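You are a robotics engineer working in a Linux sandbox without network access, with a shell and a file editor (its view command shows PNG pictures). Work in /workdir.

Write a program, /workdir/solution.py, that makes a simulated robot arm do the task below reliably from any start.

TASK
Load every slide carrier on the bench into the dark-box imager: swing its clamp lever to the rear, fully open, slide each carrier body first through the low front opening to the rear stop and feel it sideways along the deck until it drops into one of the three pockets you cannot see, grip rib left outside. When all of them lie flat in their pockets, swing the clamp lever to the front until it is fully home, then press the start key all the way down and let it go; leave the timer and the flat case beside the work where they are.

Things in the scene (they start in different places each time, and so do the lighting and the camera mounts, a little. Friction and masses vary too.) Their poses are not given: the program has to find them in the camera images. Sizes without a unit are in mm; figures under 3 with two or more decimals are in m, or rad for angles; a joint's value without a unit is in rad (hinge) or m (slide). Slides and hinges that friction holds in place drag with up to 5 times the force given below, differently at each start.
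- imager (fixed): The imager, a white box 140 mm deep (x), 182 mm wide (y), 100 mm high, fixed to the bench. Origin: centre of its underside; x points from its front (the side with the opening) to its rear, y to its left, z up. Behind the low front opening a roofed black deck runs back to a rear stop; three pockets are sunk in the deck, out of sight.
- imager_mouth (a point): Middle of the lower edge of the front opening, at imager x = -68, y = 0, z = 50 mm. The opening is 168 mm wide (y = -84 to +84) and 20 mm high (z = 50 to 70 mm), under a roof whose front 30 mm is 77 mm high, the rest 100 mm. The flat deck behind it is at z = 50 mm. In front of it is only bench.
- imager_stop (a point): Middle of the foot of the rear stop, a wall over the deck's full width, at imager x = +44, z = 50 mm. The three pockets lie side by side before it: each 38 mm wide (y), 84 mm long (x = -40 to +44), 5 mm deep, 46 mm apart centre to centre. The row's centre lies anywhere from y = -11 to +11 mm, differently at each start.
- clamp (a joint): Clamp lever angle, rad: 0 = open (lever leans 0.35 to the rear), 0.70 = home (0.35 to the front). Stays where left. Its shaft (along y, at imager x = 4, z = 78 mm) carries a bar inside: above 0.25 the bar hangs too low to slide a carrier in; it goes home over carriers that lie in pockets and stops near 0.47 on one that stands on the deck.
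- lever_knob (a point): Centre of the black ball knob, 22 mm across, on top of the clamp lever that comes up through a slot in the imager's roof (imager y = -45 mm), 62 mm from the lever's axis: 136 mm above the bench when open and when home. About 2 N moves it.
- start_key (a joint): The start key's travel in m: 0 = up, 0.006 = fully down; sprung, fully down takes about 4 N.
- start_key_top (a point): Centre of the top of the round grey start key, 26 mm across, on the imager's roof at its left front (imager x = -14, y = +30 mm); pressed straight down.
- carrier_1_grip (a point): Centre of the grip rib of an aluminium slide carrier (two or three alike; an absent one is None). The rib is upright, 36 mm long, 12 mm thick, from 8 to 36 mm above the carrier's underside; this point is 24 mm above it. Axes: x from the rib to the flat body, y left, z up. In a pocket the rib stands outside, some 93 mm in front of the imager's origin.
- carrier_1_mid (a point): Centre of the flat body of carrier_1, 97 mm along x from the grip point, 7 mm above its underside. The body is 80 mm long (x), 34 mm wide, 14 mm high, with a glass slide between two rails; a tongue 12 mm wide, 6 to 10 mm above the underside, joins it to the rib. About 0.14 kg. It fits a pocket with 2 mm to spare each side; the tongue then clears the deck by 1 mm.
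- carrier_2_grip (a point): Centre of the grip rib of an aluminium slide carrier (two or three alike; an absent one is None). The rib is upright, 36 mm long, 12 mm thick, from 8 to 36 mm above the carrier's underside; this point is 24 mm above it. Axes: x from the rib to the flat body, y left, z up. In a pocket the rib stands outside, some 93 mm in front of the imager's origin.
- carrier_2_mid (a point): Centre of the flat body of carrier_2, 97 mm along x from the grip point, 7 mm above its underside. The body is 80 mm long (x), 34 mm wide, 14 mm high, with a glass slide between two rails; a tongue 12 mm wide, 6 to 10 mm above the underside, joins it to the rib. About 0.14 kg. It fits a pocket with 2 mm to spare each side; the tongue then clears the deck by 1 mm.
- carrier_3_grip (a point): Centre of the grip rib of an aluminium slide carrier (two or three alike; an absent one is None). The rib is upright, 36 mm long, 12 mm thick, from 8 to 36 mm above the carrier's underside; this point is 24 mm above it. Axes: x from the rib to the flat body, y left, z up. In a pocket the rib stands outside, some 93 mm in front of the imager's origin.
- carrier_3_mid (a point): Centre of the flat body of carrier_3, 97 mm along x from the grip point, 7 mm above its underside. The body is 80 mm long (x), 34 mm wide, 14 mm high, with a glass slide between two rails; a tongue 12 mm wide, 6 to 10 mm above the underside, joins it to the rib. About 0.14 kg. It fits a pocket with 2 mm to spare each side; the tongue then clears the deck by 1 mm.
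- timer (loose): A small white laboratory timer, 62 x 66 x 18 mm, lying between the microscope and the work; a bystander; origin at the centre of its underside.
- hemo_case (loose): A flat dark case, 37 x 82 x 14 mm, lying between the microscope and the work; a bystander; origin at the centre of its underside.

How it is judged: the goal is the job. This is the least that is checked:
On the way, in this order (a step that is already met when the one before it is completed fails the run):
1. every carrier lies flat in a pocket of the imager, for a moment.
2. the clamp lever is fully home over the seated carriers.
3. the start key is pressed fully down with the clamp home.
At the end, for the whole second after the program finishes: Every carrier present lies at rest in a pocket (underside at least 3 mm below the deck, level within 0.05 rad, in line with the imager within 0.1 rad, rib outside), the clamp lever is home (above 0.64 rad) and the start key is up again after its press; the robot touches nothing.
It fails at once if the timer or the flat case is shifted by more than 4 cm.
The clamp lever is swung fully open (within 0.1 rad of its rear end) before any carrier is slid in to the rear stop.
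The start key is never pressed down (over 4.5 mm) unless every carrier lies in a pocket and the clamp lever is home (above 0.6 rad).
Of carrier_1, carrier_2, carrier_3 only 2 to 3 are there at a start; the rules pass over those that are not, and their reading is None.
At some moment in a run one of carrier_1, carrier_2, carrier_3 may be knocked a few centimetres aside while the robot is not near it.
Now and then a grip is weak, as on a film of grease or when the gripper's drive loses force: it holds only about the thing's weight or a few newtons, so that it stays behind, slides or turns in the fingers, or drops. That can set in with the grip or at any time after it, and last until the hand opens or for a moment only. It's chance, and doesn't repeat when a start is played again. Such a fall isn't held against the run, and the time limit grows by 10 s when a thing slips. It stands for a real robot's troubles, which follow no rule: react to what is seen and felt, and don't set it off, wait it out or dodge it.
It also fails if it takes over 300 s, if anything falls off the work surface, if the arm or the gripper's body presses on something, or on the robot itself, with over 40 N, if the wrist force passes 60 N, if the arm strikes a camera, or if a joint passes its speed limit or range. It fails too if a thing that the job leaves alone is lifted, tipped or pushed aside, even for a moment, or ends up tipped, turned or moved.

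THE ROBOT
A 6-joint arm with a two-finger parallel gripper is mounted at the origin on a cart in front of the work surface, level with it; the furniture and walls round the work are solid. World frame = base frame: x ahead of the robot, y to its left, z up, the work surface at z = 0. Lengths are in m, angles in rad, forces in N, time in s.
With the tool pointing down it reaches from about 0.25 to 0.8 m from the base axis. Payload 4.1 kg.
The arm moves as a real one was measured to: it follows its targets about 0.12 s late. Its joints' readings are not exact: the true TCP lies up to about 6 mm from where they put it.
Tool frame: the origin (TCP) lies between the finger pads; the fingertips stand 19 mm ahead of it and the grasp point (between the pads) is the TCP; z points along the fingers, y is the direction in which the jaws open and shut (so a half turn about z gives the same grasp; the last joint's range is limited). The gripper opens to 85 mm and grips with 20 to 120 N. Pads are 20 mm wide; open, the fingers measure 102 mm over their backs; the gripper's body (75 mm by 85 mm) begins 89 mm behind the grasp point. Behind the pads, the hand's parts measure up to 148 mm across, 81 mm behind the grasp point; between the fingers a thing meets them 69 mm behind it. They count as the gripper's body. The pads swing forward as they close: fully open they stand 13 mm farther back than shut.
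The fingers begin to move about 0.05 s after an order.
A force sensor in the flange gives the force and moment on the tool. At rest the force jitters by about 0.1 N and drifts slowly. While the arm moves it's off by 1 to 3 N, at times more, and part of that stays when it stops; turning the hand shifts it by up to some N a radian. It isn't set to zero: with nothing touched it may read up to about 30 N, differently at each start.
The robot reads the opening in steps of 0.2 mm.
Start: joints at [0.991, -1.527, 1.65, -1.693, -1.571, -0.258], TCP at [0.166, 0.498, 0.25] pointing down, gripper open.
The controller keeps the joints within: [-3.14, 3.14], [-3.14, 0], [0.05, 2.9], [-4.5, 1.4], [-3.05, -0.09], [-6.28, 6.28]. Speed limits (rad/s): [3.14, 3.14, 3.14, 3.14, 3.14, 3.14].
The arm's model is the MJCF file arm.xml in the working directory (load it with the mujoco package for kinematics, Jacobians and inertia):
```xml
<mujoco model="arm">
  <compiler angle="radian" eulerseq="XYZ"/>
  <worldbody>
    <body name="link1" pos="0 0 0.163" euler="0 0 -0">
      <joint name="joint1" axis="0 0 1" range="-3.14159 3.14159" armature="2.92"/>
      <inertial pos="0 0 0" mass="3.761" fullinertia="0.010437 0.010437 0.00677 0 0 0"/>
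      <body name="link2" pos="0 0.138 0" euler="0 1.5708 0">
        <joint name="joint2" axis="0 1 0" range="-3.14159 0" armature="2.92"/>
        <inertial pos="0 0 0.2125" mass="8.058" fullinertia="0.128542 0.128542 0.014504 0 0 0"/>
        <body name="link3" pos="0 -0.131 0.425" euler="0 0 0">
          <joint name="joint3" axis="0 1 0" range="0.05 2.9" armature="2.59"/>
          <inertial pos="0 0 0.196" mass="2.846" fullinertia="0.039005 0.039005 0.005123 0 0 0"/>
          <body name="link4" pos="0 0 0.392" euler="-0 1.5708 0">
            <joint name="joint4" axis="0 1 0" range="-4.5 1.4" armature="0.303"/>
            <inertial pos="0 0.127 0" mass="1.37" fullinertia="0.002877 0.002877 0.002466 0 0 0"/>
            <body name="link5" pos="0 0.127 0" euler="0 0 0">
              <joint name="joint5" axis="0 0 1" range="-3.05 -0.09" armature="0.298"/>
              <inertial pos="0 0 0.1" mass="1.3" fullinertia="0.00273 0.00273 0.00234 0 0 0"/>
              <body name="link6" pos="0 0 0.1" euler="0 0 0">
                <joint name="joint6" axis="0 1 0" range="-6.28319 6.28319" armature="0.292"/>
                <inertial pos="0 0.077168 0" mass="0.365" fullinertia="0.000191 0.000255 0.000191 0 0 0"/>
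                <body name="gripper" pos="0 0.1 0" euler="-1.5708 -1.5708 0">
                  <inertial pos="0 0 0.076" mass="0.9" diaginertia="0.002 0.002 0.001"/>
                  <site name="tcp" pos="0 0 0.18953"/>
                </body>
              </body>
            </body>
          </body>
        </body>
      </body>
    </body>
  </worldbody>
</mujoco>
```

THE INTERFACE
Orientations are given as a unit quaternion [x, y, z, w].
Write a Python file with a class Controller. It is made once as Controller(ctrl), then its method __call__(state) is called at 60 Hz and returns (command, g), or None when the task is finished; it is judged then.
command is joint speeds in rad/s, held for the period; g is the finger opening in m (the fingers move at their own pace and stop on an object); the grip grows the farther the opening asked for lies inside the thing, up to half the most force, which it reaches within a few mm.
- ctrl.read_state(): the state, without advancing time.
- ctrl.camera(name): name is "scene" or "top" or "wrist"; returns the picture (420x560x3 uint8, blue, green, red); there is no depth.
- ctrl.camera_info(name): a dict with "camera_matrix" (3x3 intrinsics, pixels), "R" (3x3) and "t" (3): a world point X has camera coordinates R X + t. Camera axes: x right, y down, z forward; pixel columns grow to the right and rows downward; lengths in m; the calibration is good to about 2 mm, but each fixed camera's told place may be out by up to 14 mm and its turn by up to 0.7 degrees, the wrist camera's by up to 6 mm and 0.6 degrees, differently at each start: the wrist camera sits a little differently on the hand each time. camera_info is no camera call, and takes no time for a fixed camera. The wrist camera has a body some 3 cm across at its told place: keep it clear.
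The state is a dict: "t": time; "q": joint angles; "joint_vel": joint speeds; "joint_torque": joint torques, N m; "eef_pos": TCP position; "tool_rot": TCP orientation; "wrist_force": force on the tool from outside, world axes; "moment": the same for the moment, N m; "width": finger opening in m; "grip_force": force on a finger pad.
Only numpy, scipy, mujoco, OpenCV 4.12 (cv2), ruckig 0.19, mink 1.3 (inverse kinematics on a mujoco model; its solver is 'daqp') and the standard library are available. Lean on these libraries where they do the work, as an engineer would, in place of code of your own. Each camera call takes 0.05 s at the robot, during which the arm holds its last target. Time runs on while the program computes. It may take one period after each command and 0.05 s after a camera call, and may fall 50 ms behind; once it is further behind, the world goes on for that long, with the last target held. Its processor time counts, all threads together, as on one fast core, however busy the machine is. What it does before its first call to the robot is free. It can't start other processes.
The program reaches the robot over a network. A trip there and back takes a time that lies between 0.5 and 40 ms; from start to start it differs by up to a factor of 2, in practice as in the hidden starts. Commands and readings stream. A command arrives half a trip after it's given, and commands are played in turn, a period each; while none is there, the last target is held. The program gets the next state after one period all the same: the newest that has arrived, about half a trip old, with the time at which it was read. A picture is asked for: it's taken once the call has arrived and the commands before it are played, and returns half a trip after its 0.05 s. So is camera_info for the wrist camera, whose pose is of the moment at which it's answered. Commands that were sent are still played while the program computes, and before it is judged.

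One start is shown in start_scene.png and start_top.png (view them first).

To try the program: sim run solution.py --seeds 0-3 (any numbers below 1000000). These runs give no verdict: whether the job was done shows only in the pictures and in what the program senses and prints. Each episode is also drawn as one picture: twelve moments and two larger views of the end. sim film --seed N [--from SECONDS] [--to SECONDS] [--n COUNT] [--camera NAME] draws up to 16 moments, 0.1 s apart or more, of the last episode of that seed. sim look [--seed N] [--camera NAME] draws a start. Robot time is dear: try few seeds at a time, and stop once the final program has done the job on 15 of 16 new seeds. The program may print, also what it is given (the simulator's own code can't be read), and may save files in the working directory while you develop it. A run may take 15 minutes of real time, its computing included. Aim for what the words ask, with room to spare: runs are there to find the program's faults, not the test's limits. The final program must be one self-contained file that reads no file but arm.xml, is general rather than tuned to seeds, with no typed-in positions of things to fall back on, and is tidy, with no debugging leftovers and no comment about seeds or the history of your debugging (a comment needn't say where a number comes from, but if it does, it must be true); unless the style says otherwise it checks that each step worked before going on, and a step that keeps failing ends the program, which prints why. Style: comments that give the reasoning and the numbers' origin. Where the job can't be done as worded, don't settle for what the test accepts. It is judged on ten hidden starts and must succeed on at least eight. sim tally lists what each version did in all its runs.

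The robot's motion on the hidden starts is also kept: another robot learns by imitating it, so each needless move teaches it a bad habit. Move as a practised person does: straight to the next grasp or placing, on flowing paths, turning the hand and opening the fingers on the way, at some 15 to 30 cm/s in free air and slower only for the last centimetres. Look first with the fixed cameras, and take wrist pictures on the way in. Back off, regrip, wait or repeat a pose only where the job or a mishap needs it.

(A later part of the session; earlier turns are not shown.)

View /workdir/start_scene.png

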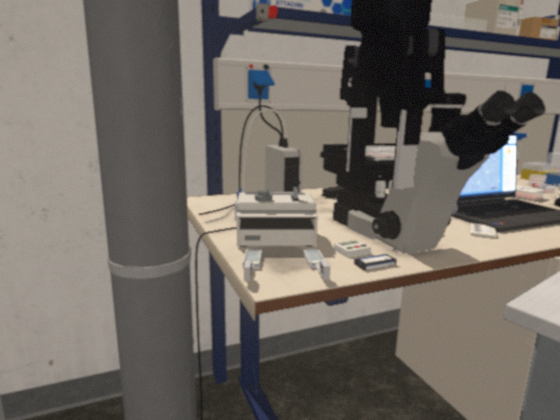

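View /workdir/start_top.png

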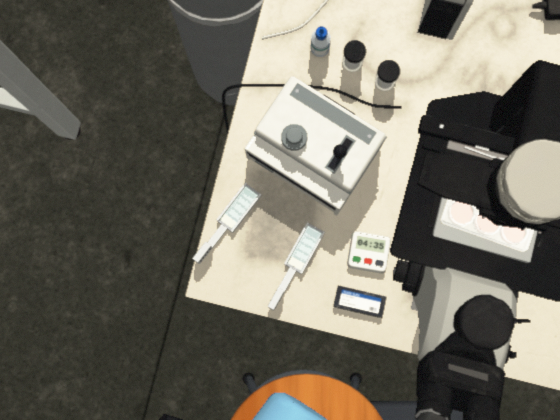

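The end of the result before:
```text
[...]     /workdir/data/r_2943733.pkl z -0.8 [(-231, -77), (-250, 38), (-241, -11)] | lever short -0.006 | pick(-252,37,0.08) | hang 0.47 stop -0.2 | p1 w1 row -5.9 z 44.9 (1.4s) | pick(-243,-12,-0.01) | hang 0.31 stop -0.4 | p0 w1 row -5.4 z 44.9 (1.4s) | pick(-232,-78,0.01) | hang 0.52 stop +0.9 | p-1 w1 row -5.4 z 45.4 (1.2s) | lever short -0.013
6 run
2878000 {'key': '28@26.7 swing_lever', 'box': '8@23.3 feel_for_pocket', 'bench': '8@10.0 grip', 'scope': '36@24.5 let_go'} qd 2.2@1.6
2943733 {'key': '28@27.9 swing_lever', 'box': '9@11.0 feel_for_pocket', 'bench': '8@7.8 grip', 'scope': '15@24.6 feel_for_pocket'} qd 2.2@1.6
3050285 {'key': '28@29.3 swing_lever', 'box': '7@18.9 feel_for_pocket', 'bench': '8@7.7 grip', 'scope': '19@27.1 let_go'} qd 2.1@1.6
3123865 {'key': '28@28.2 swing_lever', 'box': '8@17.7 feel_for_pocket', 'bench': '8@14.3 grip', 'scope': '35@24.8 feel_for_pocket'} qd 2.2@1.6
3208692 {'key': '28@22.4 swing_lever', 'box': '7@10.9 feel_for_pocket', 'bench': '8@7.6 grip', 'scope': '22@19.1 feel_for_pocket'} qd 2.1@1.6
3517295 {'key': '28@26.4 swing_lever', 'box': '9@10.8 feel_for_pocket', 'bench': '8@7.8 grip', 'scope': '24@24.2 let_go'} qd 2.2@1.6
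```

```bash
cd /workdir && sed -n 1,420p solution.py
```

```bash
cd /workdir && sed -n 420,800p solution.py
```

```bash
cd /workdir && sed -n 800,1200p solution.py
```

```text
"""Load the slide carriers into the dark-box imager, clamp them and press start.

The top camera finds the imager and the carriers; the wrist camera, calibrated on the
finger pads, corrects them on the way in. What cannot be seen (the lever's ends, the rear
stop, the pockets, the key's travel) is felt with the force sensor.

The job is one generator that yields once per control period, so that it reads top to
bottom and the arm keeps moving while pictures are worked on.

Units are m, rad, N and s. A "frame" is a 4x4 transform; a hand "pose" is
(x, y, z, yaw, lean) in the world. Sizes are the task's unless said to be measured.
"""
import itertools
from collections import deque

import cv2
import mink
import mujoco
import numpy as np
from numpy.linalg import inv, norm
from ruckig import InputParameter, Ruckig, Trajectory
from scipy.spatial.transform import Rotation

cv2.setNumThreads(1)
DT = 1 / 60

# ---- The imager, in its own frame ----
MOUTH_X, MOUTH_HALF_WIDTH, DECK_Z, ROOF_Z = -0.068, 0.084, 0.050, 0.100
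STOP_X = 0.044
POCKET_PITCH, POCKET_DEPTH, POCKET_PLAY, ROW_RANGE = 0.046, 0.005, 0.002, 0.011
LEVER_AXIS, LEVER_LENGTH, LEVER_HOME = np.array([0.004, -0.045, 0.078]), 0.062, 0.70
KNOB_RADIUS = 0.011
KEY_TOP = np.array([-0.014, 0.030, 0.1255])   # the height was measured by touch
KEY_TRAVEL = 0.006
# Dark marks on the roof as (x0, x1, y0, y1), measured in wrist pictures.
STRIP = (0.041, 0.065, -0.075, 0.075)
SLOT = (-0.028, 0.036, -0.0547, -0.0358)
COLLAR = (-0.033, 0.005, 0.011, 0.049)        # a square for the ring round the key

# ---- A carrier, in a frame on its underside below the middle of the rib ----
NOSE_X, BODY_X, BODY_HALF_WIDTH, RIB_HALF_LENGTH = 0.137, 0.097, 0.017, 0.018
SEATED_X = STOP_X - NOSE_X                    # its imager x with the nose at the stop
# Body, tongue and rib by opposite corners, trimmed to the rounded outline seen in pictures.
CARRIER_BOXES = np.array([[(0.057, -0.0168, 0.001), (0.1368, 0.0168, 0.012)],
                          [(0.018, -0.0058, 0.0065), (0.057, 0.0058, 0.0095)],
                          [(-0.0178, -0.0058, 0.009), (0.0178, 0.0058, 0.0345)]])

# ---- How the hand works ----
# Upright, the hand puts the forearm into the microscope, so it leans back. Probed along the
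# mouth, the forearm touched at imager y = -0.09 with 0.95 rad and at -0.135 with 1.25 rad.
# The flatter lean is kept for the right-hand side, as it brings the knuckles down to rib height.
LEAN, RIGHT_LEAN = 1.0, 1.2
# At the lever, which is nearer still, the hand also turns, to swing the wrist to the left.
LEVER_YAW = -0.75
# TCP on the carrier: the leaning pads then end 8 mm above the bench, and 9 mm short of
# the imager when the nose is at the stop.
GRASP = np.array([-0.006, 0.0, 0.027])
# 9 mm to spare on each side of a rib, and the fingers still fit between seated neighbours.
OPEN = 0.030
CARRY_Z = DECK_Z + 0.003                      # centres the 14 mm body in the 20 mm mouth
VIEWPOINT = (-0.125, -0.015, 0.18)            # on the way to the lever; shows the whole roof
FAST, NEAR = 0.28, 0.12                       # speed in free air, and close to things
TURNING = 0.16                                # joint 4 spins fast when the leaning hand turns
TRIES = 10                                    # weak grips can come several in a row


class Mishap(Exception):
    """A step went wrong in a way that another try may mend."""


class Failure(Exception):
    """The job cannot go on."""


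# ======================================= Geometry =======================================

def frame(position, rotation):
    T = np.eye(4)
    T[:3, :3], T[:3, 3] = rotation, position
    return T


def flat_frame(x, y, z=0.0, yaw=0.0):
    c, s = np.cos(yaw), np.sin(yaw)
    return frame((x, y, z), [[c, -s, 0], [s, c, 0], [0, 0, 1]])


def nudged(T, step):
    """T moved along and turned about its own axes by a 6-vector."""
    return T @ frame(step[:3], Rotation.from_rotvec(step[3:]).as_matrix())


def apply(T, points):
    return np.asarray(points) @ T[:3, :3].T + T[:3, 3]


def heading(T):
    return np.arctan2(T[1, 0], T[0, 0])


def hand_rotation(yaw, lean):
    """Fingers down and tipped by `lean` towards `yaw`; the jaws open horizontally."""
    return Rotation.from_euler("ZY", [yaw, -lean]).as_matrix() @ np.diag([1.0, -1.0, -1.0])


def tool_frame(state):
    return frame(state["eef_pos"], Rotation.from_quat(state["tool_rot"]).as_matrix())


def grid(low, high, step):
    return np.arange(low, high + step / 2, step)


def box_corners(low, high):
    return np.array(list(itertools.product(*zip(low, high))))


def body_centre(carrier):
    return apply(carrier, (BODY_X, 0, 0))


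def same_place(carrier, expected):
    """Near enough for open fingers, 9 mm clear on each side, to correct on their way down."""
    error = inv(expected) @ carrier
    return abs(error[0, 3]) < 0.012 and abs(error[1, 3]) < 0.007 and abs(heading(error)) < 0.1


def finish(steps):
    """Run a generator through at once and give its result."""
    try:
        while True:
            next(steps)
    except StopIteration as end:
        return end.value


# ======================================== Vision ========================================

class View:
    """A picture with its camera, reduced to the channels that the detectors use."""

    def __init__(self, image, intrinsics, camera):
        self.intrinsics, self.camera = np.asarray(intrinsics), camera
        # The added 8 grey levels keep ratios of dark, noisy pixels bounded.
        blue, green, red = cv2.split(cv2.GaussianBlur(image.astype(np.float32), (0, 0), 0.8) + 8)
        self.grey = (blue + green + red) / 3
        # Aluminium is as bright as the cream bench but bluer, in light and in shadow.
        # Dark pixels have no usable colour and count as bench.
        tint = cv2.log(blue / cv2.sqrt(green * red))
        lit = self.grey > 0.33 * np.percentile(self.grey[::4, ::4], 90)
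        self.bench_tint, high = np.percentile(tint[::4, ::4][lit[::4, ::4]], [20, 97])
        self.tint = np.where(lit, np.clip(tint, self.bench_tint - 0.05, high),
                             self.bench_tint).astype(np.float32)

    def pixels(self, T, points):
        rays = apply(self.camera @ T, points) @ self.intrinsics.T
        return rays[..., :2] / rays[..., 2:]

    def hide(self, T, corners):
        """Mark a convex thing in the foreground as unknown in the tint channel."""
        hull = cv2.convexHull(self.pixels(T, corners).round().astype(np.int32))
        cv2.fillConvexPoly(self.tint, hull, np.nan)


def sample(channel, pixels):
    return cv2.remap(channel, pixels.astype(np.float32), None, cv2.INTER_LINEAR,
                     borderMode=cv2.BORDER_CONSTANT, borderValue=np.nan)


def edge(start, end, rise, spacing=0.004):
    """Samples of a model edge: rows of (point, direction, side on which the channel is higher)."""
    start, span = np.array(start, float), np.subtract(end, start)
    count = max(3, int(norm(span) / spacing))
    points = start + (np.arange(count)[:, None] + 0.5) / count * span
    return np.stack(np.broadcast_arrays(points, span / norm(span), np.divide(rise, norm(rise))), 1)


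def project_edges(view, T, edges):
    """Pixel, unit tangent and unit normal (towards the higher side) of each edge sample."""
    at = view.pixels(T, edges[:, 0])
    along, rise = (view.pixels(T, edges[:, 0] + 1e-3 * edges[:, k]) - at for k in (1, 2))
    along /= norm(along, axis=1, keepdims=True)
    normal = along[:, ::-1] * [1, -1]
    return at, along, normal * np.sign((normal * rise).sum(1, keepdims=True))


def fit_edges(view, channel, model, guess, sigma, reaches):
    """Move a frame until its model's edges lie on the picture's.

    `model(T)` gives the edge samples, `sigma` the doubt in the guess (3 shifts, 3 turns),
    `reaches` how many pixels to look across the edges in each round.
    Returns the frame and the share of the visible samples that fit within 1.5 pixels.
    """
    sigma, moved = np.array(sigma), np.zeros(6)         # moved: in sigmas
    for reach in reaches:
        T = nudged(guess, moved * sigma)
        edges = model(T)
        at, along, normal = project_edges(view, T, edges)
        across = grid(-reach - 1, reach + 1, 0.5)
        line = at[:, None] + across[:, None] * normal[:, None]
        profile = np.mean([sample(channel, line + k * along[:, None]) for k in (-1.5, 0, 1.5)], 0)
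        visible = np.isfinite(profile).all(1)
        if channel is view.grey:
            profile /= 3 * profile.mean(1, keepdims=True)   # relative, on the tint's scale
        rise, across = np.nan_to_num(profile[:, 4:] - profile[:, :-4]), across[2:-2]
        # The steepest rise, nearer ones preferred, placed between samples by a parabola.
        peak = np.argmax(rise * np.exp(-0.35 * (across / reach) ** 2), 1).clip(1, len(across) - 2)
        before, top, after = (rise[np.arange(len(peak)), peak + k] for k in (-1, 0, 1))
        found = visible & (top > 0.015) & (top >= before) & (top >= after)
        curve = np.minimum(before - 2 * top + after, -1e-9)
        offset = np.where(found, across[peak] + 0.25 * (before - after) / curve, 0)
        jacobian = np.stack([
            ((view.pixels(nudged(guess, (moved + 1e-3 * axis) * sigma), edges[:, 0]) - at)
             * normal).sum(1) / 1e-3 for axis in np.eye(6)], 1)
        # Reweighted least squares, tightening so that shadows and clutter drop out.
        step = np.zeros(6)
        for scale in reach * np.array([0.6, 0.6, 0.3, 0.3, 0.3]):
            weight = found / (1 + ((offset - jacobian @ step) / scale) ** 2) ** 2
            step = np.linalg.solve(jacobian.T @ (weight[:, None] * jacobian) + np.eye(6),
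                                   jacobian.T @ (weight * offset) - moved)
        moved += step
        yield
    fitting = found & (abs(offset - jacobian @ step) < 1.5)
    return nudged(guess, moved * sigma), fitting.sum() / max(visible.sum(), len(edges) / 3)


def best_placing(view, channel, edges, candidates, cap):
    """(score, frame) of the candidate whose edges best separate low from high in the channel.

    The candidates differ little in angle, so one of them gives the edges' normals for all.
    """
    _, _, normal = project_edges(view, candidates[len(candidates) // 2], edges)
    at = np.array([view.pixels(T, edges[:, 0]) for T in candidates])
    rise = sample(channel, at + 2.5 * normal) - sample(channel, at - 2.5 * normal)
    scores = np.nan_to_num(rise).clip(-cap, cap).sum(1)
    return scores.max(), candidates[scores.argmax()]


class Template:
    """Rectangles on a horizontal plane, to be found by correlation in a rectified picture."""

    def __init__(self, extent, rectangles, height, cell):
        self.height, self.cell = height, cell
        self.xs, self.ys = grid(*extent[:2], cell), grid(*extent[2:], cell)

        def cover(centres, low, high):
            inside = np.minimum(centres + cell / 2, high) - np.maximum(centres - cell / 2, low)
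            return inside.clip(0) / cell

        self.image = sum(value * np.outer(cover(self.xs, x0, x1), cover(self.ys, y0, y1))
                         for (x0, x1, y0, y1), value in rectangles).astype(np.float32)

    def search(self, view, channel, blank, centre, radius, yaws):
        """(correlation, frame) of the best matches near `centre`, best first."""
        n, matches = int(radius / self.cell), []
        x, y = np.meshgrid(*(axis[0] + self.cell * np.arange(-n, len(axis) + n)
                             for axis in (self.xs, self.ys)), indexing="ij")
        plane = np.stack([x, y, np.full_like(x, self.height)], -1)
        for yaw in yaws:
            T = flat_frame(*centre, yaw)
            rectified = np.nan_to_num(sample(channel, view.pixels(T, plane)), nan=blank)
            scores = cv2.matchTemplate(rectified, self.image, cv2.TM_CCOEFF_NORMED)
            for _ in range(4):
                _, score, _, (col, row) = cv2.minMaxLoc(scores)
                matches.append((score, T @ flat_frame((row - n) * self.cell, (col - n) * self.cell)))
                cv2.circle(scores, (col, row), int(0.025 / self.cell), -1, -1)
            yield
        return sorted(matches, key=lambda match: -match[0])


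def imager_edges():
    """The dark marks on the roof and the black band of the mouth (its limits are measured)."""
    z, edges = ROOF_Z + 0.0005, []
    for x0, x1, y0, y1 in (STRIP, SLOT):
        edges += [edge((x0, y0, z), (x0, y1, z), (-1, 0, 0)), edge((x1, y0, z), (x1, y1, z), (1, 0, 0)),
                  edge((x0, y0, z), (x1, y0, z), (0, -1, 0)), edge((x0, y1, z), (x1, y1, z), (0, 1, 0))]
    edges += [edge((MOUTH_X, -0.08, 0.0735), (MOUTH_X, 0.08, 0.0735), (1, 0, 1)),
              edge((MOUTH_X, -0.08, 0.0454), (MOUTH_X, 0.08, 0.0454), (0, 0, -1))]
    return np.concatenate(edges)


def find_imager(view, centre, radius, yaws, cell):
    """The imager's frame, searched for round `centre`."""
    template = Template((-0.034, 0.068, -0.084, 0.084), [(STRIP, -1), (SLOT, -2), (COLLAR, -1)],
                        ROOF_Z, cell)
    matches = yield from template.search(view, view.grey, view.grey.mean(), centre, radius, yaws)
    score, guess = matches[0]
    edges = imager_edges()
    # It stands upright; its height is left a little free to take up the arm's own error.
    imager, share = yield from fit_edges(view, view.grey, lambda T: edges, guess,
                                         (0.01, 0.01, 0.002, 1e-5, 1e-5, 0.04), (5, 3, 2))
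    # In sample pictures the imager correlated above 0.75 and all else up to 0.61.
    if score < 0.65 or share < 0.35:
        raise Mishap(f"the imager is not to be seen (match {score:.2f}, edges {share:.2f})")
    return imager


def carrier_outline(view, carrier, parts=(0, 1, 2)):
    """Edge samples of a carrier's silhouette: each box's outline where no other box covers it."""
    boxes = [box_corners(*box) for box in CARRIER_BOXES]
    drawn = [view.pixels(carrier, box).astype(np.float32) for box in boxes]
    orders = [cv2.convexHull(corners, returnPoints=False)[:, 0] for corners in drawn]
    hulls = [corners[order] for corners, order in zip(drawn, orders)]
    outline = []
    for k in parts:
        box, order = boxes[k], orders[k]
        for start, end in zip(box[order], box[np.roll(order, 1)]):
            samples = edge(start, end, box.mean(0) - (start + end) / 2, 0.003)
            for row, pixel in zip(samples, view.pixels(carrier, samples[:, 0])):
                if all(cv2.pointPolygonTest(hull, tuple(pixel), True) < -1.5
                       for other, hull in enumerate(hulls) if other != k):
                    outline.append(row)
    return np.array(outline)


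CARRIER_TEMPLATE = Template((0.022, 0.145, -0.024, 0.024),
                            [((0.057, NOSE_X, -BODY_HALF_WIDTH, BODY_HALF_WIDTH), 1),
                             ((0.0, 0.057, -0.006, 0.006), 1)], 0.008, 0.003)


def find_carriers(view, centre, radius, yaws, most=3):
    """Frames of the carriers that lie on the bench with their ribs near `centre`."""
    matches = yield from CARRIER_TEMPLATE.search(view, view.tint, view.bench_tint,
                                                 centre, radius, yaws)
    tried, carriers = [], []
    for score, guess in matches:
        if score < 0.6 or len(carriers) == most or len(tried) == 8:
            break
        if any(norm(body_centre(guess) - body_centre(T)) < 0.028 for T in tried):
            continue
        tried.append(guess)
        carrier, share = yield from fit_edges(view, view.tint, lambda T: carrier_outline(view, T),
                                              guess, (0.005, 0.005, 1e-5, 1e-5, 1e-5, 0.05), (5, 3, 2))
        # The flat case's label passes for a body, but has no tongue and rib: in sample pictures
        # those fitted on over 0.6 of their outline for carriers and under 0.3 for anything else.
        _, handle = yield from fit_edges(view, view.tint, lambda T: carrier_outline(view, T, (1, 2)),
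                                         carrier, [1e-5] * 6, (2,))
        distinct = all(norm(body_centre(carrier) - body_centre(T)) > 0.02 for T in carriers)
        if share > 0.45 and handle > 0.35 and distinct:
            carriers.append(carrier)
    return carriers


def find_carrier_in_mouth(view, imager, x, y):
    """The frame of a carrier that was let go in the mouth near imager (x, y), or None.

    One view cannot tell a low rib from a near one, so the pitch is taken from how it must
    rest: with its weight outside (some 55 to 75 mm in, or less) it tips over the deck's edge
    until the nose has used the 6 mm under the roof or, at 0.41 rad, the rib is on the bench.
    Further in it lies on the deck or in a pocket.
    """
    def outside(T):
        outline = carrier_outline(view, T)
        return outline[apply(inv(imager) @ T, outline[:, 0])[:, 0] < MOUTH_X - 0.003]

    placings, let_go_at = [], x + NOSE_X - MOUTH_X
    for depth in grid(max(let_go_at - 0.045, 0.002), min(let_go_at + 0.016, STOP_X - MOUTH_X), 0.002):
        tipped = min(0.41, 0.0063 / depth)
        pitches = [tipped] if depth < 0.055 else [tipped, 0.0] if depth < 0.075 else [0.0]
        # Near the stop it may be on the deck or in a pocket: take the middle.
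        z = DECK_Z if depth < 0.105 else DECK_Z - POCKET_DEPTH / 2
        # The rib alone is too short to show yaw, and a carrier that has not fallen keeps its own.
        yaws = (-0.05, 0.0, 0.05) if depth < 0.055 else (0.0,)
        tilts = [nudged(np.eye(4), (0, 0, 0, 0, -pitch, 0)) @ flat_frame(depth - NOSE_X, 0)
                 for pitch in pitches]
        pivots = [imager @ flat_frame(MOUTH_X, y + dy, z, yaw)
                  for dy in grid(-0.01, 0.01, 0.002) for yaw in yaws]
        candidates = [pivot @ tilt for tilt in tilts for pivot in pivots]
        placings.append(best_placing(view, view.tint, outside(candidates[len(candidates) // 2]),
                                     candidates, 0.04))
        yield
    _, guess = max(placings, key=lambda placing: placing[0])
    # With one side over a pocket it lies rolled by up to 0.15 rad.
    carrier, share = yield from fit_edges(view, view.tint, outside, guess,
                                          (0.003, 0.003, 0.001, 0.06, 0.003, 0.005), (5, 3, 2))
    return carrier if share > 0.4 else None


def calibrate_wrist(image, intrinsics, told_mount, opening):
    """The tool frame as the wrist camera really sees it, from the fully open black pads.

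    The told mount may be 6 mm out, three times a pocket's play.
    """
    tip, half, rubber = 0.006, 0.010, 0.0011    # the rubber's thickness is measured
    edges = []
    for side in (1, -1):
        y, back = side * opening / 2, side * (opening / 2 + rubber)
        edges += [edge((half, back, tip - 0.002), (half, back, tip - 0.055), (0, side, 0), 0.002),
                  edge((half - 0.001, y, tip), (0.001 - half, y, tip), (0, 0, 1), 0.001),
                  edge((-half, y, tip - 0.002), (-half, y, tip - 0.035), (-1, 0, 0), 0.002)]
    edges = np.concatenate(edges)
    view = View(image, intrinsics, np.eye(4))
    shifts = grid(-0.009, 0.009, 0.001)
    _, guess = best_placing(view, np.log(view.grey), edges,
                            [flat_frame(x, y) @ told_mount for x in shifts for y in shifts], 0.3)
    # Fit in a frame at the camera, so that the turns allowed are the mount's own.
    edges = np.concatenate([apply(guess, edges[:, :1]), edges[:, 1:] @ guess[:3, :3].T], 1)
    correction, share = yield from fit_edges(view, view.grey, lambda T: edges, np.eye(4),
                                             [0.003] * 3 + [0.005] * 3, (6, 4, 2, 2))
    if share < 0.5:
        raise Failure("the wrist camera does not see the finger pads")
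    return correction @ guess


def slid_in_hand(before, after, carrier):
    """How many pixels the held carrier's body moved between two wrist views.

    `carrier` is its frame in `before`. Fine detail is compared, as shadows move over it.
    """
    top = before.pixels(carrier, box_corners((0.060, -0.015, 0.012), (0.134, 0.015, 0.012)))
    (left, up), (right, down), reach = top.min(0).astype(int), top.max(0).astype(int), 20
    detail = [np.log(view.grey / cv2.GaussianBlur(view.grey, (0, 0), 3)).clip(-0.1, 0.1)
              for view in (before, after)]
    scores = cv2.matchTemplate(detail[1][up - reach:down + reach, left - reach:right + reach],
                               detail[0][up:down, left:right], cv2.TM_CCOEFF_NORMED)
    _, _, _, best = cv2.minMaxLoc(scores)
    return norm(np.subtract(best, reach))


# ======================================== Motion ========================================
```

```text
# ======================================== Motion ========================================

class Stroke:
    """A jerk-limited run from rest to rest along `path`, a pose for each fraction 0 to 1."""

    def __init__(self, path, speed):
        self.path, self.last = path, path(0.0)
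        span = path(1.0) - self.last
        # A turn counts as 0.15 m per rad: under 2 rad/s at full speed, the joints' limit is 3.14.
        self.length = self.left = max(norm(span[:3]), 0.15 * norm(span[3:]), 1e-6)
        task = InputParameter(1)
        task.target_position, task.max_velocity = [self.length], [speed]
        task.max_acceleration, task.max_jerk = [0.9], [7.0]
        self.profile, self.time = Trajectory(1), 0.0
        Ruckig(1).calculate(task, self.profile)

    @property
    def done(self):
        return self.time >= self.profile.duration

    def advance(self):
        """The change of pose in the next period."""
        self.time = min(self.time + DT, self.profile.duration)
        covered = self.profile.at_time(self.time)[0][0]
        self.left = self.length - covered
        previous, self.last = self.last, self.path(covered / self.length)
        return self.last - previous


class Arm:
    """Turns strokes into joint speeds. Strokes add up, so overlapping ones round the corner."""

    def __init__(self):
        model = mujoco.MjModel.from_xml_path("arm.xml")
        self.joints = mink.Configuration(model)
        self.task = mink.FrameTask("tcp", "site", position_cost=1.0, orientation_cost=0.5)
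        self.limits = [mink.ConfigurationLimit(model),
                       mink.VelocityLimit(model, {model.joint(k).name: 2.7 for k in range(6)})]
        self.state = self.pose = self.goal = self.opening = None
        self.strokes = []
        self.wrenches, self.zero, self.zero_lean = deque(maxlen=6), np.zeros(6), 0.0

    def sense(self, state):
        tool = tool_frame(state)
        if self.state is None:
            self.joints.update(state["q"])
            self.pose = np.r_[state["eef_pos"], heading(tool), 0.0]
            self.goal, self.opening = self.pose.copy(), state["width"]
        self.state = state
        # In tool axes the sensor's offset and the hand's weight do not change with yaw.
        self.wrenches.append(np.r_[state["wrist_force"] @ tool[:3, :3], state["moment"] @ tool[:3, :3]])

    def command(self):
        for stroke in self.strokes:
            self.pose += stroke.advance()
        self.strokes = [stroke for stroke in self.strokes if not stroke.done]
        self.task.set_target(mink.SE3.from_matrix(frame(self.pose[:3], hand_rotation(*self.pose[3:]))))
        speeds = mink.solve_ik(self.joints, [self.task], DT, "daqp", damping=1e-6, limits=self.limits)
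        self.joints.integrate_inplace(speeds, DT)
        return speeds, self.opening

    def tare(self):
        self.zero, self.zero_lean = np.mean(self.wrenches, 0), self.pose[4]

    def wrench(self, periods=2):
        return np.mean(list(self.wrenches)[-periods:], 0) - self.zero

    def force(self):
        """The force on the hand since the last tare, in world axes."""
        return hand_rotation(*self.pose[3:]) @ self.wrench()[:3]

    def load(self, periods=2):
        """The moment that bends the fingers down, in N m.

        It shows weight and support far more cleanly than the force does: a hanging carrier
        was measured at about +0.5, against some 0.05 of noise, and the hand's own weight,
        which is taken off, at 2.2 times the sine of its lean.
        """
        return -self.wrench(periods)[4] - 2.2 * (np.sin(self.pose[4]) - np.sin(self.zero_lean))

    def start(self, goal, speed):
        origin, span = self.goal, goal - self.goal
        return self.start_path(lambda fraction: origin + fraction * span, speed)

    def start_path(self, path, speed):
        stroke = Stroke(path, speed)
        self.goal = self.goal + path(1.0) - path(0.0)
        self.strokes.append(stroke)
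        return stroke

    def follow(self, stroke, blend=0.0, until=None):
        """Wait until only `blend` of a stroke is left. Halts, and gives True, once `until()`."""
        while not stroke.done and stroke.left > blend:
            yield
            if until and until():
                self.halt()
                return True
        return False

    def move(self, goal, speed, blend=0.0, until=None):
        return (yield from self.follow(self.start(goal, speed), blend, until))

    def drift(self, velocity):
        """Move for one period at a world velocity, for steering by force."""
        self.pose[:3] += velocity * DT
        self.goal[:3] += velocity * DT

    def halt(self):
        """Stop where the arm is. The target runs 0.12 s ahead of it, so it is taken back."""
        self.strokes = []
        self.pose[:3] = self.state["eef_pos"]
        self.goal = self.pose.copy()

    def wait(self, seconds, until=None):
        for _ in range(round(seconds / DT)):
            yield
            if until and until():
                return True
        return False


# ======================================== The job ========================================

class Controller:
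    def __init__(self, ctrl):
        self.ctrl, self.arm = ctrl, Arm()
        self.job = self.run()
        self.background = iter(())      # picture work that goes on beside the job
        self.intrinsics = self.mount = self.imager = None
        self.total = 2                  # carriers known to be there: two at the least
        self.waiting = []               # frames of the carriers on the bench
        self.unseated = []              # (pocket, imager x, y) of those left loose in the mouth
        self.seated = {}                # pocket (1 left, 0, -1 right) -> imager y of its carrier
        self.row = None                 # imager y of the middle pocket, once one is felt
        self.lean = LEAN                # for the carrier at hand
        self.hanging = 0.0              # Arm.load() of the held carrier when nothing touches it

    def __call__(self, state):
        self.arm.sense(state)
        try:
            next(self.job)
        except StopIteration:
            return None
        except Failure as failure:
            print(f"Stopped at {state['t']:.1f} s: {failure}")
            return None
        next(self.background, None)
        return self.arm.command()

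    def run(self):
        yield from self.survey()
        yield from self.retry("open the clamp", self.open_clamp)
        yield from self.retry("close the clamp", self.load_and_clamp)
        yield from self.retry("press the start key", self.press_key)
        print(f"Done: {len(self.seated)} carriers seated, clamp home, start key pressed.")

    def retry(self, what, step):
        for _ in range(TRIES):
            try:
                return (yield from step())
            except Mishap as mishap:
                self.note(f"{what}: {mishap}")
        raise Failure(f"could not {what} in {TRIES} tries")

    def note(self, text):
        print(f"{self.arm.state['t']:.1f} s: {text}")

    # ---- Places and readings relative to the imager ----

    def pose_at(self, point, yaw=0.0, lean=LEAN):
        return np.r_[apply(self.imager, point), heading(self.imager) + yaw, lean]

    def holding_at(self, x, y, z):
        """The hand pose that puts the held carrier, in line with the imager, at (x, y, z)."""
        return self.pose_at(GRASP + (x, y, z), lean=self.lean)

    def grasp_pose(self, carrier, above=0.0):
        yaw = heading(self.imager) + heading(inv(self.imager) @ carrier)
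        return np.r_[apply(carrier, GRASP) + (0, 0, above), yaw, self.lean]

    def shifted(self, x=0.0, y=0.0, z=0.0):
        """The pose at the end of the strokes under way, moved along the imager's axes."""
        return self.arm.goal + np.r_[self.imager[:3, :3] @ (x, y, z), 0, 0]

    def local(self, point):
        return apply(inv(self.imager), point)

    def held(self):
        """Where the held carrier is, if it has not slipped."""
        return self.local(self.arm.state["eef_pos"]) - GRASP

    def force(self):
        return self.arm.force() @ self.imager[:3, :3]

    # ---- Looking ----

    def look(self):
        """A wrist view; the arm may be moving."""
        before = self.arm.state
        image = self.ctrl.camera("wrist")
        after = self.ctrl.read_state()
        # Measured in motion: the picture is 0.06 s older than the state that follows it.
        fraction = np.clip(1 - 0.06 / max(after["t"] - before["t"], DT), 0, 1)
        tool = mink.SE3.from_matrix(tool_frame(before)).interpolate(
            mink.SE3.from_matrix(tool_frame(after)), fraction).as_matrix()
        view = View(image, self.intrinsics, self.mount @ inv(tool))
        for side in (1, -1):            # the grey fingers have the carriers' tint
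            inner = side * after["width"] / 2
            view.hide(tool, box_corners((-0.011, inner, -0.05), (0.011, inner + side * 0.009, 0.020)))
        return view

    def search_bench(self, view):
        """All carriers in front of the imager, however a knock or a fall has turned them."""
        return (yield from find_carriers(view, apply(self.imager, (-0.24, -0.01, 0)), 0.16,
                                         heading(self.imager) + grid(-0.96, 0.96, 0.08)))

    def survey(self):
        """Find things from the start pose, then fly to the imager and look again on the way."""
        arm = self.arm
        info = self.ctrl.camera_info("top")
        top = View(self.ctrl.camera("top"), info["camera_matrix"], frame(info["t"], info["R"]))
        info = self.ctrl.camera_info("wrist")
        self.intrinsics = info["camera_matrix"]
        pads = (self.ctrl.camera("wrist"), self.intrinsics,
                frame(info["t"], info["R"]) @ tool_frame(arm.state), arm.state["width"])
        try:
            # Search 0.3 m round the picture's middle, with the mouth anywhere on the near side.
            eye = inv(top.camera)
            middle = eye[:3, 3] - eye[:3, 2] * eye[2, 3] / eye[2, 2]
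            rough = finish(find_imager(top, middle, 0.3, grid(-1.6, 1.6, 0.08), 0.005))
        except Mishap as mishap:
            raise Failure(mishap) from None
        self.imager = rough

        # The top camera may be 30 mm out, so stay above the knob until the wrist has looked.
        arm.opening = 0.0
        flight = arm.start(self.pose_at((-0.20, 0.0, 0.205), LEVER_YAW / 2), FAST)
        self.mount = yield from calibrate_wrist(*pads)
        carriers = yield from self.search_bench(top)
        yield from arm.follow(flight, blend=0.02)
        approach = arm.start(self.pose_at(VIEWPOINT, LEVER_YAW / 2), NEAR)
        yield from arm.follow(approach, blend=0.035)    # by now the hand has stopped turning
        try:
            yield from self.refine_imager()
        except Mishap:
            yield from self.retry("see the imager from the wrist", self.look_at_imager_again)
        # The top camera's error is the same for the carriers as for the imager.
        self.waiting = [self.imager @ flat_frame(*T[:2, 3], 0.0, heading(T))
                        for T in (inv(rough) @ carrier for carrier in carriers)]

    def refine_imager(self):
        self.imager = yield from find_imager(self.look(), self.imager[:3, 3], 0.045,
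                                             [heading(self.imager)], 0.002)

    def look_at_imager_again(self):
        yield from self.arm.move(self.shifted(z=0.04), NEAR, blend=0.01)
        yield from self.arm.move(self.pose_at(VIEWPOINT, LEVER_YAW / 2), TURNING)
        yield from self.arm.wait(0.2)
        yield from self.refine_imager()

    def look_over_bench(self):
        """Stand back and list the carriers on the bench afresh."""
        self.background = iter(())
        yield from self.arm.move(self.shifted(z=0.03), NEAR, blend=0.01)
        yield from self.arm.move(self.pose_at((-0.31, -0.01, 0.12)), FAST)
        yield from self.arm.wait(0.2)
        self.waiting = yield from self.search_bench(self.look())

    def is_waiting(self, carrier):
        return any(norm(body_centre(carrier) - body_centre(T)) < 0.015 for T in self.waiting)

    def update_waiting(self, view, taken):
        """Follow the other carriers, so that the hand goes straight to one that was knocked."""
        seen = yield from self.search_bench(view)
        seen = [T for T in seen if norm(body_centre(T) - body_centre(taken)) > 0.02]
        unseen = list(self.waiting)
        for T in seen:
            if unseen:
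                unseen.pop(int(np.argmin([norm(body_centre(T) - body_centre(U)) for U in unseen])))
        self.waiting = seen + unseen

    # ---- The clamp lever and the key ----

    def lever_pose(self, angle, push):
        """The shut fingers against the knob, to push it to the rear (push = 1) or front (-1)."""
        rotation = hand_rotation(LEVER_YAW, LEAN)
        rearward, along = -rotation[:, 1], rotation[:, 2]
        tilt = LEVER_HOME / 2 - angle
        knob = LEVER_AXIS + LEVER_LENGTH * np.array([np.sin(tilt), 0, np.cos(tilt)])
        # A finger is 8 mm thick and touches 8 mm from its tip, which clears the lever's stem.
        point = knob - push * (KNOB_RADIUS + 0.008) * rearward - 0.011 * along
        # The ball turns with the lever; rising with its surface spares the drag of sliding.
        point[2] += push * KNOB_RADIUS * rearward[0] * tilt
        return self.pose_at(point, LEVER_YAW)

    def along_fingers(self, pose, distance):
        return pose + np.r_[distance * hand_rotation(*pose[3:])[:, 2], 0, 0]

    def swing_lever(self, start, end, speed):
        """Push the lever along its arc until it stops. Gives the rad still missing to `end`.

        The lever is pushed, not held, so that the fingers cannot strain it sideways.
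        """
        arm, push = self.arm, np.sign(start - end)
        # Slow for the last 0.06 rad: 4 mm at the knob, over twice the error seen in its place.
        first, slow, last = start + push * 0.10, end + push * 0.06, end - push * 0.17

        def arc(a, b):
            return lambda fraction: self.lever_pose(a + fraction * (b - a), push)

        def resists(limit):
            return lambda: -push * self.force()[0] > limit

        arm.opening = 0.0
        # Come in along the fingers, beside the knob, from a little above.
        entry = self.lever_pose(first, push)
        yield from arm.move(self.along_fingers(entry, -0.04) + (0, 0, 0.008, 0, 0), TURNING, blend=0.02)
        yield from arm.move(entry, NEAR, blend=0.003)
        arm.tare()
        # The lever drags with up to 10 N, and was measured to need 5 N more to go home.
        hit = yield from arm.follow(arm.start_path(arc(first, slow), speed), 0.0005, resists(16))
        hit = hit or (yield from arm.follow(arm.start_path(arc(slow, last), 0.015), until=resists(19)))
        short = push * (self.local(self.lever_pose(end, push)[:3]) - self.local(arm.pose[:3]))[0]
        yield from arm.move(self.shifted(x=-push * 0.008), NEAR, blend=0.005)
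        if not hit:
            yield from self.look_at_imager_again()
            raise Mishap("the fingers did not meet the lever's end")
        return (short + 0.0025) / LEVER_LENGTH      # the arm was measured to give 2.5 mm

    def withdraw_from_lever(self):
        goal = self.along_fingers(self.arm.goal, -0.04) + (0, 0, 0.008, 0, 0)
        yield from self.arm.move(goal, FAST, blend=0.025)

    def open_clamp(self):
        short = yield from self.swing_lever(LEVER_HOME, 0.0, 0.05)
        yield from self.withdraw_from_lever()
        if short > 0.08:
            raise Mishap(f"the lever stuck {short:.2f} rad before its rear end")

    def load_and_clamp(self):
        yield from self.load_all()
        # Up off the last rib, to where the fingertips pass 20 mm over the start key. The turn
        # towards the lever begins here, as it takes the forearm away from the eyepieces.
        x, y, z = self.local(self.arm.goal[:3])
        raised = self.pose_at((x - 0.008, y, max(z, KEY_TOP[2] + 0.04)), LEVER_YAW / 3, self.lean)
        yield from self.arm.move(raised, TURNING, blend=0.03)
        # Slower than opening: on a carrier that stands on the deck it stops early and hard.
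        short = yield from self.swing_lever(0.0, LEVER_HOME, 0.035)
        if short > 0.06:
            yield from self.withdraw_from_lever()
            yield from self.retry("open the clamp", self.open_clamp)
            # Which one is to blame cannot be told from outside, so all are seated again.
            self.unseated = [(pocket, SEATED_X - 0.002, y) for pocket, y in sorted(self.seated.items())]
            self.seated = {}
            raise Mishap(f"the lever stopped {short:.2f} rad before home")

    def press_key(self):
        arm = self.arm
        # The leaning fingers press with the rear corner of their tips.
        corner = hand_rotation(LEVER_YAW, LEAN) @ (-0.010, 0, 0.019)

        def at_height(z):
            return self.pose_at(KEY_TOP + (0, 0, z) - corner, LEVER_YAW)

        # The fingers leave the knob no higher than the key's top, so they rise as they start.
        yield from arm.move(self.shifted(z=max(at_height(0.016)[2] - arm.goal[2], 0)), NEAR, blend=0.016)
        yield from arm.move(at_height(0.016), 0.15, blend=0.008)
        arm.tare()
        yield from arm.move(at_height(0.0), 0.06, blend=0.001)
        # The spring takes 4 N, so 10 N is the key's own stop.
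        hit = yield from arm.move(at_height(-KEY_TRAVEL - 0.007), 0.015,
                                  until=lambda: self.force()[2] > 10)
        depth = at_height(0.0)[2] - arm.pose[2]
        yield from arm.wait(0.1)
        yield from arm.move(at_height(0.04), NEAR)
        yield from arm.wait(0.15)
        if not hit or depth < KEY_TRAVEL / 2:
            yield from self.look_at_imager_again()
            raise Mishap(f"the key's stop was not felt where it should be ({depth * 1000:.0f} mm down)")

    # ---- The carriers ----
```

```text
    # ---- The carriers ----

    def load_all(self):
        while len(self.seated) < 3 and (self.waiting or self.unseated or len(self.seated) < self.total):
            yield from self.retry("load a carrier", self.load_next)

    def load_next(self):
        """Seat one more carrier. After a mishap it is back on one of the two lists."""
        if not self.unseated and not self.waiting:
            if len(self.seated) >= self.total:
                return                  # a second look has shown the bench to be empty
            yield from self.look_over_bench()
            if not self.waiting:
                raise Mishap("a carrier is missing")
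        if self.unseated:
            pocket, x, y = self.unseated.pop()
            carrier = yield from self.look_in_mouth(pocket, x, y)
            seat = self.reseat
        else:
            # From left to right, so that no carrier is carried over another.
            self.waiting.sort(key=lambda T: self.local(body_centre(T))[1])
            carrier = self.waiting.pop()
            pocket = self.choose_pocket(self.local(body_centre(carrier))[1])
            carrier = yield from self.reach_for(carrier, pocket)
            self.total = max(self.total, len(self.seated) + 1)
            seat = self.load_from_bench
        try:
            yield from seat(carrier, pocket)
        except Mishap:
            yield from self.put_aside(pocket)
            raise

    def load_from_bench(self, carrier, pocket):
        lane, way = self.choose_lane(pocket, self.local(carrier[:3, 3])[1])
        yield from self.grip(carrier)
        yield from self.carry_to_mouth(carrier, lane)
        yield from self.slide_in(lane)
        yield from self.feel_for_pocket(pocket, way)

    def choose_pocket(self, y):
        """The nearest free pocket that leaves one on its right for each carrier to come."""
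        free = [pocket for pocket in (-1, 0, 1) if pocket not in self.seated]
        return min(free[min(len(self.waiting), len(free) - 1):],
                   key=lambda pocket: abs(pocket * POCKET_PITCH + (self.row or 0.0) - y))

    def pocket_span(self, pocket):
        """The pocket's likely imager y, and how far to the side of that the feeling starts."""
        if self.row is None:
            # With the pocket's own play this leaves 3 mm for the imager's estimate.
            return pocket * POCKET_PITCH, ROW_RANGE + 0.001
        return pocket * POCKET_PITCH + self.row, POCKET_PLAY + 0.003

    def choose_lane(self, pocket, y):
        """The imager y at which to go in, and the way (+1 or -1) to feel from there."""
        centre, span = self.pocket_span(pocket)

        def merit(way):
            lane = centre - way * span
            room = min([MOUTH_HALF_WIDTH - BODY_HALF_WIDTH - abs(lane)]
                       + [abs(lane - other) - 2 * BODY_HALF_WIDTH for other in self.seated.values()])
            return min(room, 0.008), -abs(lane - y)     # room first, then the shorter way

        way = max((1, -1), key=merit)
        return centre - way * span, way

    def reach_for(self, carrier, pocket):
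        """Come down towards a carrier, looking on the way. Gives its frame as seen."""
        arm = self.arm
        if self.held()[2] < DECK_Z + 0.01 and self.held()[0] > SEATED_X - 0.02:
            # The fingers still straddle a seated rib: draw them off it first.
            yield from arm.move(self.shifted(x=-0.045, z=0.012), FAST, blend=0.025)
        arm.opening = OPEN
        for _ in range(3):
            wrist_y = self.local(apply(carrier, (-0.25, 0, 0)))[1]
            self.lean = RIGHT_LEAN if pocket == -1 or wrist_y < -0.09 else LEAN
            yield from arm.move(self.grasp_pose(carrier, above=0.06), FAST, blend=0.012)
            # 35 mm above the grasp the fingertips are still 7 mm clear of any rib.
            yield from arm.follow(arm.start(self.grasp_pose(carrier, above=0.035), 0.07), blend=0.014)
            view, expected = self.look(), carrier
            seen = yield from find_carriers(view, expected[:3, 3], 0.021, [heading(expected)], most=1)
            if not seen or not same_place(seen[0], expected):
                self.note("the carrier has moved")
                seen = yield from self.search_bench(view)
                seen = [T for T in seen if not self.is_waiting(T)]
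            if not seen:
                break
            carrier = min(seen, key=lambda T: norm(body_centre(T) - body_centre(expected)))
            if same_place(carrier, expected):
                self.background = self.update_waiting(view, carrier)
                return carrier
        yield from self.look_over_bench()
        raise Mishap("the carrier was not where it had been seen")

    def grip(self, carrier):
        arm = self.arm
        arm.tare()
        if (yield from arm.move(self.grasp_pose(carrier), 0.09, until=lambda: norm(self.force()) > 10)):
            raise Mishap("the fingers met something on the way to the rib")
        arm.opening = 0.0
        yield from arm.wait(0.15)       # the arm settles before the pads reach the rib
        if self.force()[2] > 10:
            raise Mishap("the fingers stand on something")
        arm.tare()
        yield from arm.wait(0.5, until=lambda: arm.state["width"] < 0.0125)
        yield from arm.wait(0.05)
        # The pads give: the 12 mm rib was measured to read 8.4 mm under a full grip.
        if not 0.005 < arm.state["width"] < 0.0135:
            raise Mishap("the fingers did not get hold of the rib")

    def let_go(self):
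        self.arm.opening = OPEN
        yield from self.arm.wait(0.5, until=lambda: self.arm.state["width"] > 0.018)

    def slipping(self):
        """The carrier has left the fingers, or its nose has sunk and rests on something."""
        return self.grip_lost() or self.arm.load(5) < 0.55 * self.hanging

    def grip_lost(self):
        return self.arm.state["width"] < 0.004 or self.arm.state["grip_force"] < 40     # of 60 N

    def weigh(self):
        """Note the lifted carrier's load. One that had sagged was measured at under 0.2."""
        self.hanging = self.arm.load(6)
        if self.hanging < 0.25 or self.grip_lost():
            self.arm.halt()
            raise Mishap("the grip does not bear the carrier")

    def carry_to_mouth(self, carrier, lane):
        """Lift the carrier, check that it has not turned in the fingers, and put its nose in."""
        arm, gripped = self.arm, self.look()
        nose = self.local(apply(carrier, (NOSE_X, 0, 0)))
        # Seated ribs stick out over the bench: pass behind them if one is in the way.
        in_the_way = any(min(nose[1], lane) - 0.028 < y < max(nose[1], lane) + 0.028
                         for y in self.seated.values())
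        clear = SEATED_X - RIB_HALF_LENGTH - 0.01 if in_the_way else MOUTH_X - 0.012
        if nose[0] > clear:
            arm.start(self.shifted(x=clear - nose[0]), NEAR)
            yield from arm.wait(0.15 if in_the_way else 0.0)
        # Sideways only from 35 mm up, over the other ribs.
        for goal, speed, blend in (
                (self.shifted(z=CARRY_Z), 0.18, 0.018),
                (self.holding_at(min(clear, MOUTH_X - 0.022) - NOSE_X, lane, CARRY_Z), 0.18, 0.004),
                (self.holding_at(MOUTH_X - 0.009 - NOSE_X, lane, CARRY_Z), 0.06, 0.005)):
            if (yield from arm.move(goal, speed, blend, until=self.grip_lost)):
                raise Mishap("the grip gave way")
        # At the nose a pixel is about 0.7 mm of height, and the mouth has 3 mm to spare.
        if slid_in_hand(gripped, self.look(), carrier) > 3:
            arm.halt()
            raise Mishap("the carrier turned in the fingers")
        entering = arm.start(self.holding_at(MOUTH_X + 0.006 - NOSE_X, lane, CARRY_Z), 0.04)
        yield from arm.wait(0.1)        # the jolt of the lift is out of the readings by then
        self.weigh()
        free = self.force()
        if (yield from arm.follow(entering, 0.002,
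                                  until=lambda: norm(self.force() - free) > 6 or self.slipping())):
            raise Mishap("the carrier slipped or caught at the mouth")

    def slide_in(self, lane, speed=NEAR):
        """From the mouth to the rear stop, clear of the deck."""
        arm, free = self.arm, self.force()

        def upset():
            return norm(self.force() - free) > 8 or self.slipping()

        # The stop was met within 2.5 mm of where it was expected. The last 4 mm are felt at
        # a speed that keeps the force low: the contact gives little, some 12 to 25 N per mm.
        if self.held()[0] < SEATED_X - 0.006:
            near_stop = self.holding_at(SEATED_X - 0.004, lane, CARRY_Z)
            if (yield from arm.move(near_stop, speed, blend=0.001, until=upset)):
                raise Mishap("the carrier slipped or caught on its way in")
        free = self.force()
        yield from arm.move(self.holding_at(SEATED_X + 0.006, lane, CARRY_Z), 0.01,
                            until=lambda: (free - self.force())[0] > 4 or self.slipping())
        if (free - self.force())[0] <= 4:
            raise Mishap("the carrier slipped before the rear stop")

    def feel_for_pocket(self, pocket, way):
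        """Press the carrier lightly on the deck and slide it until it drops and meets a wall."""
        arm = self.arm
        centre, span = self.pocket_span(pocket)
        # 2 mm back from the stop is the middle of the pocket's length.
        yield from arm.move(self.shifted(x=-0.002, z=DECK_Z - CARRY_Z), 0.03)
        # The sensor wanders by about 2 N; more than that is already a wall, not its zero.
        free = np.clip(self.force()[1], -2, 2)
        deck, turned, at_wall = None, False, 0
        for _ in range(round(8 / DT)):
            _, y, z = self.held()
            # In N m: 0 while the carrier hangs free, 1 when it presses with about 3 N.
            support = self.hanging - arm.load()
            if deck is None and support > 0.5:
                deck = z
            # The side force beyond the deck's friction, seen at about 2 N per unit of support.
            wall = way * (free - self.force()[1]) - 2 * max(support, 0)
            at_wall = at_wall + 1 if wall > 2.5 else 0
            # Judged by the deck's known height, or after a new grip by the height first felt.
            dropped = z < max(DECK_Z - 0.5 * POCKET_DEPTH, (deck or 0) - 0.7 * POCKET_DEPTH)
            if dropped and at_wall >= 3 and support > 0.5:
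                arm.halt()
                # The wall is the pocket's play past its middle, and the arm gives about 1 mm.
                self.seated[pocket] = y - way * 0.001
                self.row = y - way * (POCKET_PLAY + 0.001) - pocket * POCKET_PITCH
                return (yield from self.let_go())
            overshot = way * (y - centre) > span + 0.005
            slid_down = z < DECK_Z - POCKET_DEPTH - 0.006
            if (overshot and turned) or slid_down or at_wall > 1 / DT or self.grip_lost():
                break
            if overshot:
                way, turned = -way, True
            # Support was measured to grow by about 1 per mm; with the arm's 0.12 s lag, 4 mm/s
            # per unit is well damped. Through the air above a pocket's floor, sink faster.
            above_floor = self.local(arm.pose[:3])[2] - GRASP[2] > DECK_Z - POCKET_DEPTH
            sink = 0.02 if support < 0.25 and above_floor else 0.004 * (1 - support)
            # Slow down once it drops, and lean on a wall with 5 N at most.
            slide = 0.015 if support > 0.4 and not dropped else 0.008
            slide *= np.clip((5 - wall) / 3, -0.5, 1) if deck is not None else 0
            arm.drift(self.imager[:3, :3] @ (0, way * slide, -sink))
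            yield
        arm.halt()
        raise Mishap("the carrier slipped or found no pocket")

    # ---- Mending a slip ----

    def put_aside(self, pocket):
        """Get a badly held carrier out of the fingers, and list it where it is left."""
        arm, (x, y, z) = self.arm, self.held()
        depth = x + NOSE_X - MOUTH_X if z > DECK_Z / 2 else -np.inf
        holding = arm.opening == 0 and arm.state["width"] > 0.004
        # A slip takes up to 0.1 s to show, so only a nose 12 mm in is surely on the deck.
        if depth > (0.012 if holding else -0.005):
            if holding:
                yield from self.push_in_loosely()
            yield from self.let_go()
            self.unseated.append((pocket, *self.held()[:2]))
        else:
            if holding and z > 0.004:
                yield from self.set_down()
            yield from self.let_go()
            self.waiting.append(self.below_hand())
            yield from arm.move(self.shifted(z=max(0.04 - self.held()[2], 0)), NEAR, blend=0.01)

    def below_hand(self):
        """Where a carrier would lie that came straight down from the fingers."""
        x, y, _, yaw, _ = self.arm.goal
        return flat_frame(x, y, self.imager[2, 3], yaw) @ flat_frame(-GRASP[0], 0)

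    def set_down(self):
        """Lower a badly held carrier on to a free strip of the bench."""
        x, y, z = self.held()
        others = [self.local(body_centre(T))[1] for T in self.waiting]
        # The nearest strip with room beside it; further left than 50 mm the bench's edge is near.
        spots = sorted(y + grid(-0.06, 0.06, 0.005), key=lambda spot: abs(spot - y))
        y = max((spot for spot in spots if min(y, -0.06) <= spot <= max(y, 0.05)),
                key=lambda spot: min([0.045] + [abs(spot - other) for other in others]))
        # Back first, off the deck and from under the seated ribs.
        clear = SEATED_X - RIB_HALF_LENGTH - 0.005 if self.seated else MOUTH_X - 0.02
        x, free = min(x, clear - NOSE_X), self.force()
        yield from self.arm.move(self.holding_at(x, y, z), NEAR, blend=0.006)
        yield from self.arm.move(self.holding_at(x, y, 0.0), 0.06,
                                 until=lambda: (self.force() - free)[2] > 8)
        yield from self.arm.wait(0.1)

    def push_in_loosely(self):
        """Shove a weakly held carrier in until the deck bears it, so that the hand can open."""
        arm, (x, y, _), free = self.arm, self.held(), self.force()
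        if x < SEATED_X - 0.025:
            yield from arm.move(self.holding_at(SEATED_X - 0.015, y, DECK_Z + 0.001), 0.06,
                                until=lambda: (free - self.force())[0] > 8 or arm.state["width"] < 0.004)
            yield from arm.wait(0.15)

    def look_in_mouth(self, pocket, x, y):
        """The frame of the carrier that was left in the mouth near imager (x, y)."""
        arm = self.arm
        arm.opening, self.lean = OPEN, RIGHT_LEAN if pocket == -1 else LEAN
        viewpoint = self.holding_at(x - 0.03, y, DECK_Z + 0.015)
        if abs(self.local(arm.goal[:3])[1] - y) > 0.005 or self.held()[2] > DECK_Z + 0.02:
            # Coming from elsewhere: travel above the ribs.
            yield from arm.move(self.shifted(z=max(DECK_Z + 0.045 - self.held()[2], 0)), NEAR, blend=0.01)
            yield from arm.move(viewpoint + (0, 0, 0.045, 0, 0), TURNING, blend=0.01)
        yield from arm.move(viewpoint, NEAR)
        yield from arm.wait(0.15)
        view = self.look()
        # The bench comes first: a carrier lying there can pass for one tipped in the mouth.
        if x + BODY_X < MOUTH_X + 0.02:
            fallen = yield from find_carriers(view, apply(self.imager, (x, y, 0)), 0.05,
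                                              heading(self.imager) + grid(-0.24, 0.24, 0.08))
            fallen = [T for T in fallen if not self.is_waiting(T)]
            if fallen:
                self.waiting.append(fallen[0])
                raise Mishap("the carrier fell on to the bench")
        carrier = yield from find_carrier_in_mouth(view, self.imager, x, y)
        if carrier is None:
            others = len(self.waiting)
            yield from self.look_over_bench()
            if len(self.waiting) <= others:
                self.unseated.append((pocket, x, y))
            raise Mishap("the carrier is not to be seen in the mouth")
        return carrier

    def reseat(self, carrier, pocket):
        """Grip a carrier that lies or hangs in the mouth, level it, and seat it."""
        arm, pitch = self.arm, np.arcsin(carrier[2, 0])
        x, y, z = self.local(carrier[:3, 3])
        # Levelling a tipped carrier takes its pitch off the hand's lean, so start with more.
        self.lean = min(self.lean + pitch, RIGHT_LEAN)
        if z < DECK_Z - 0.02:
            yield from arm.move(self.grasp_pose(carrier, above=0.035), NEAR, blend=0.005)
        yield from self.grip(carrier)
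        self.lean -= pitch
        x = MOUTH_X - np.hypot(MOUTH_X - x, DECK_Z - z)     # it turns about the deck's edge
        lane, way = self.choose_lane(pocket, y)
        for goal in (self.holding_at(x - 0.001, y, CARRY_Z),
                     self.holding_at(min(x, SEATED_X - 0.004), lane, CARRY_Z)):
            if (yield from arm.move(goal, 0.04, until=lambda: norm(self.force()) > 15)):
                raise Mishap("the carrier caught while being lined up")
        yield from arm.wait(0.2)
        self.weigh()
        yield from self.slide_in(lane, 0.04)    # gently: this grip is less well known
        yield from self.feel_for_pocket(pocket, way)
```

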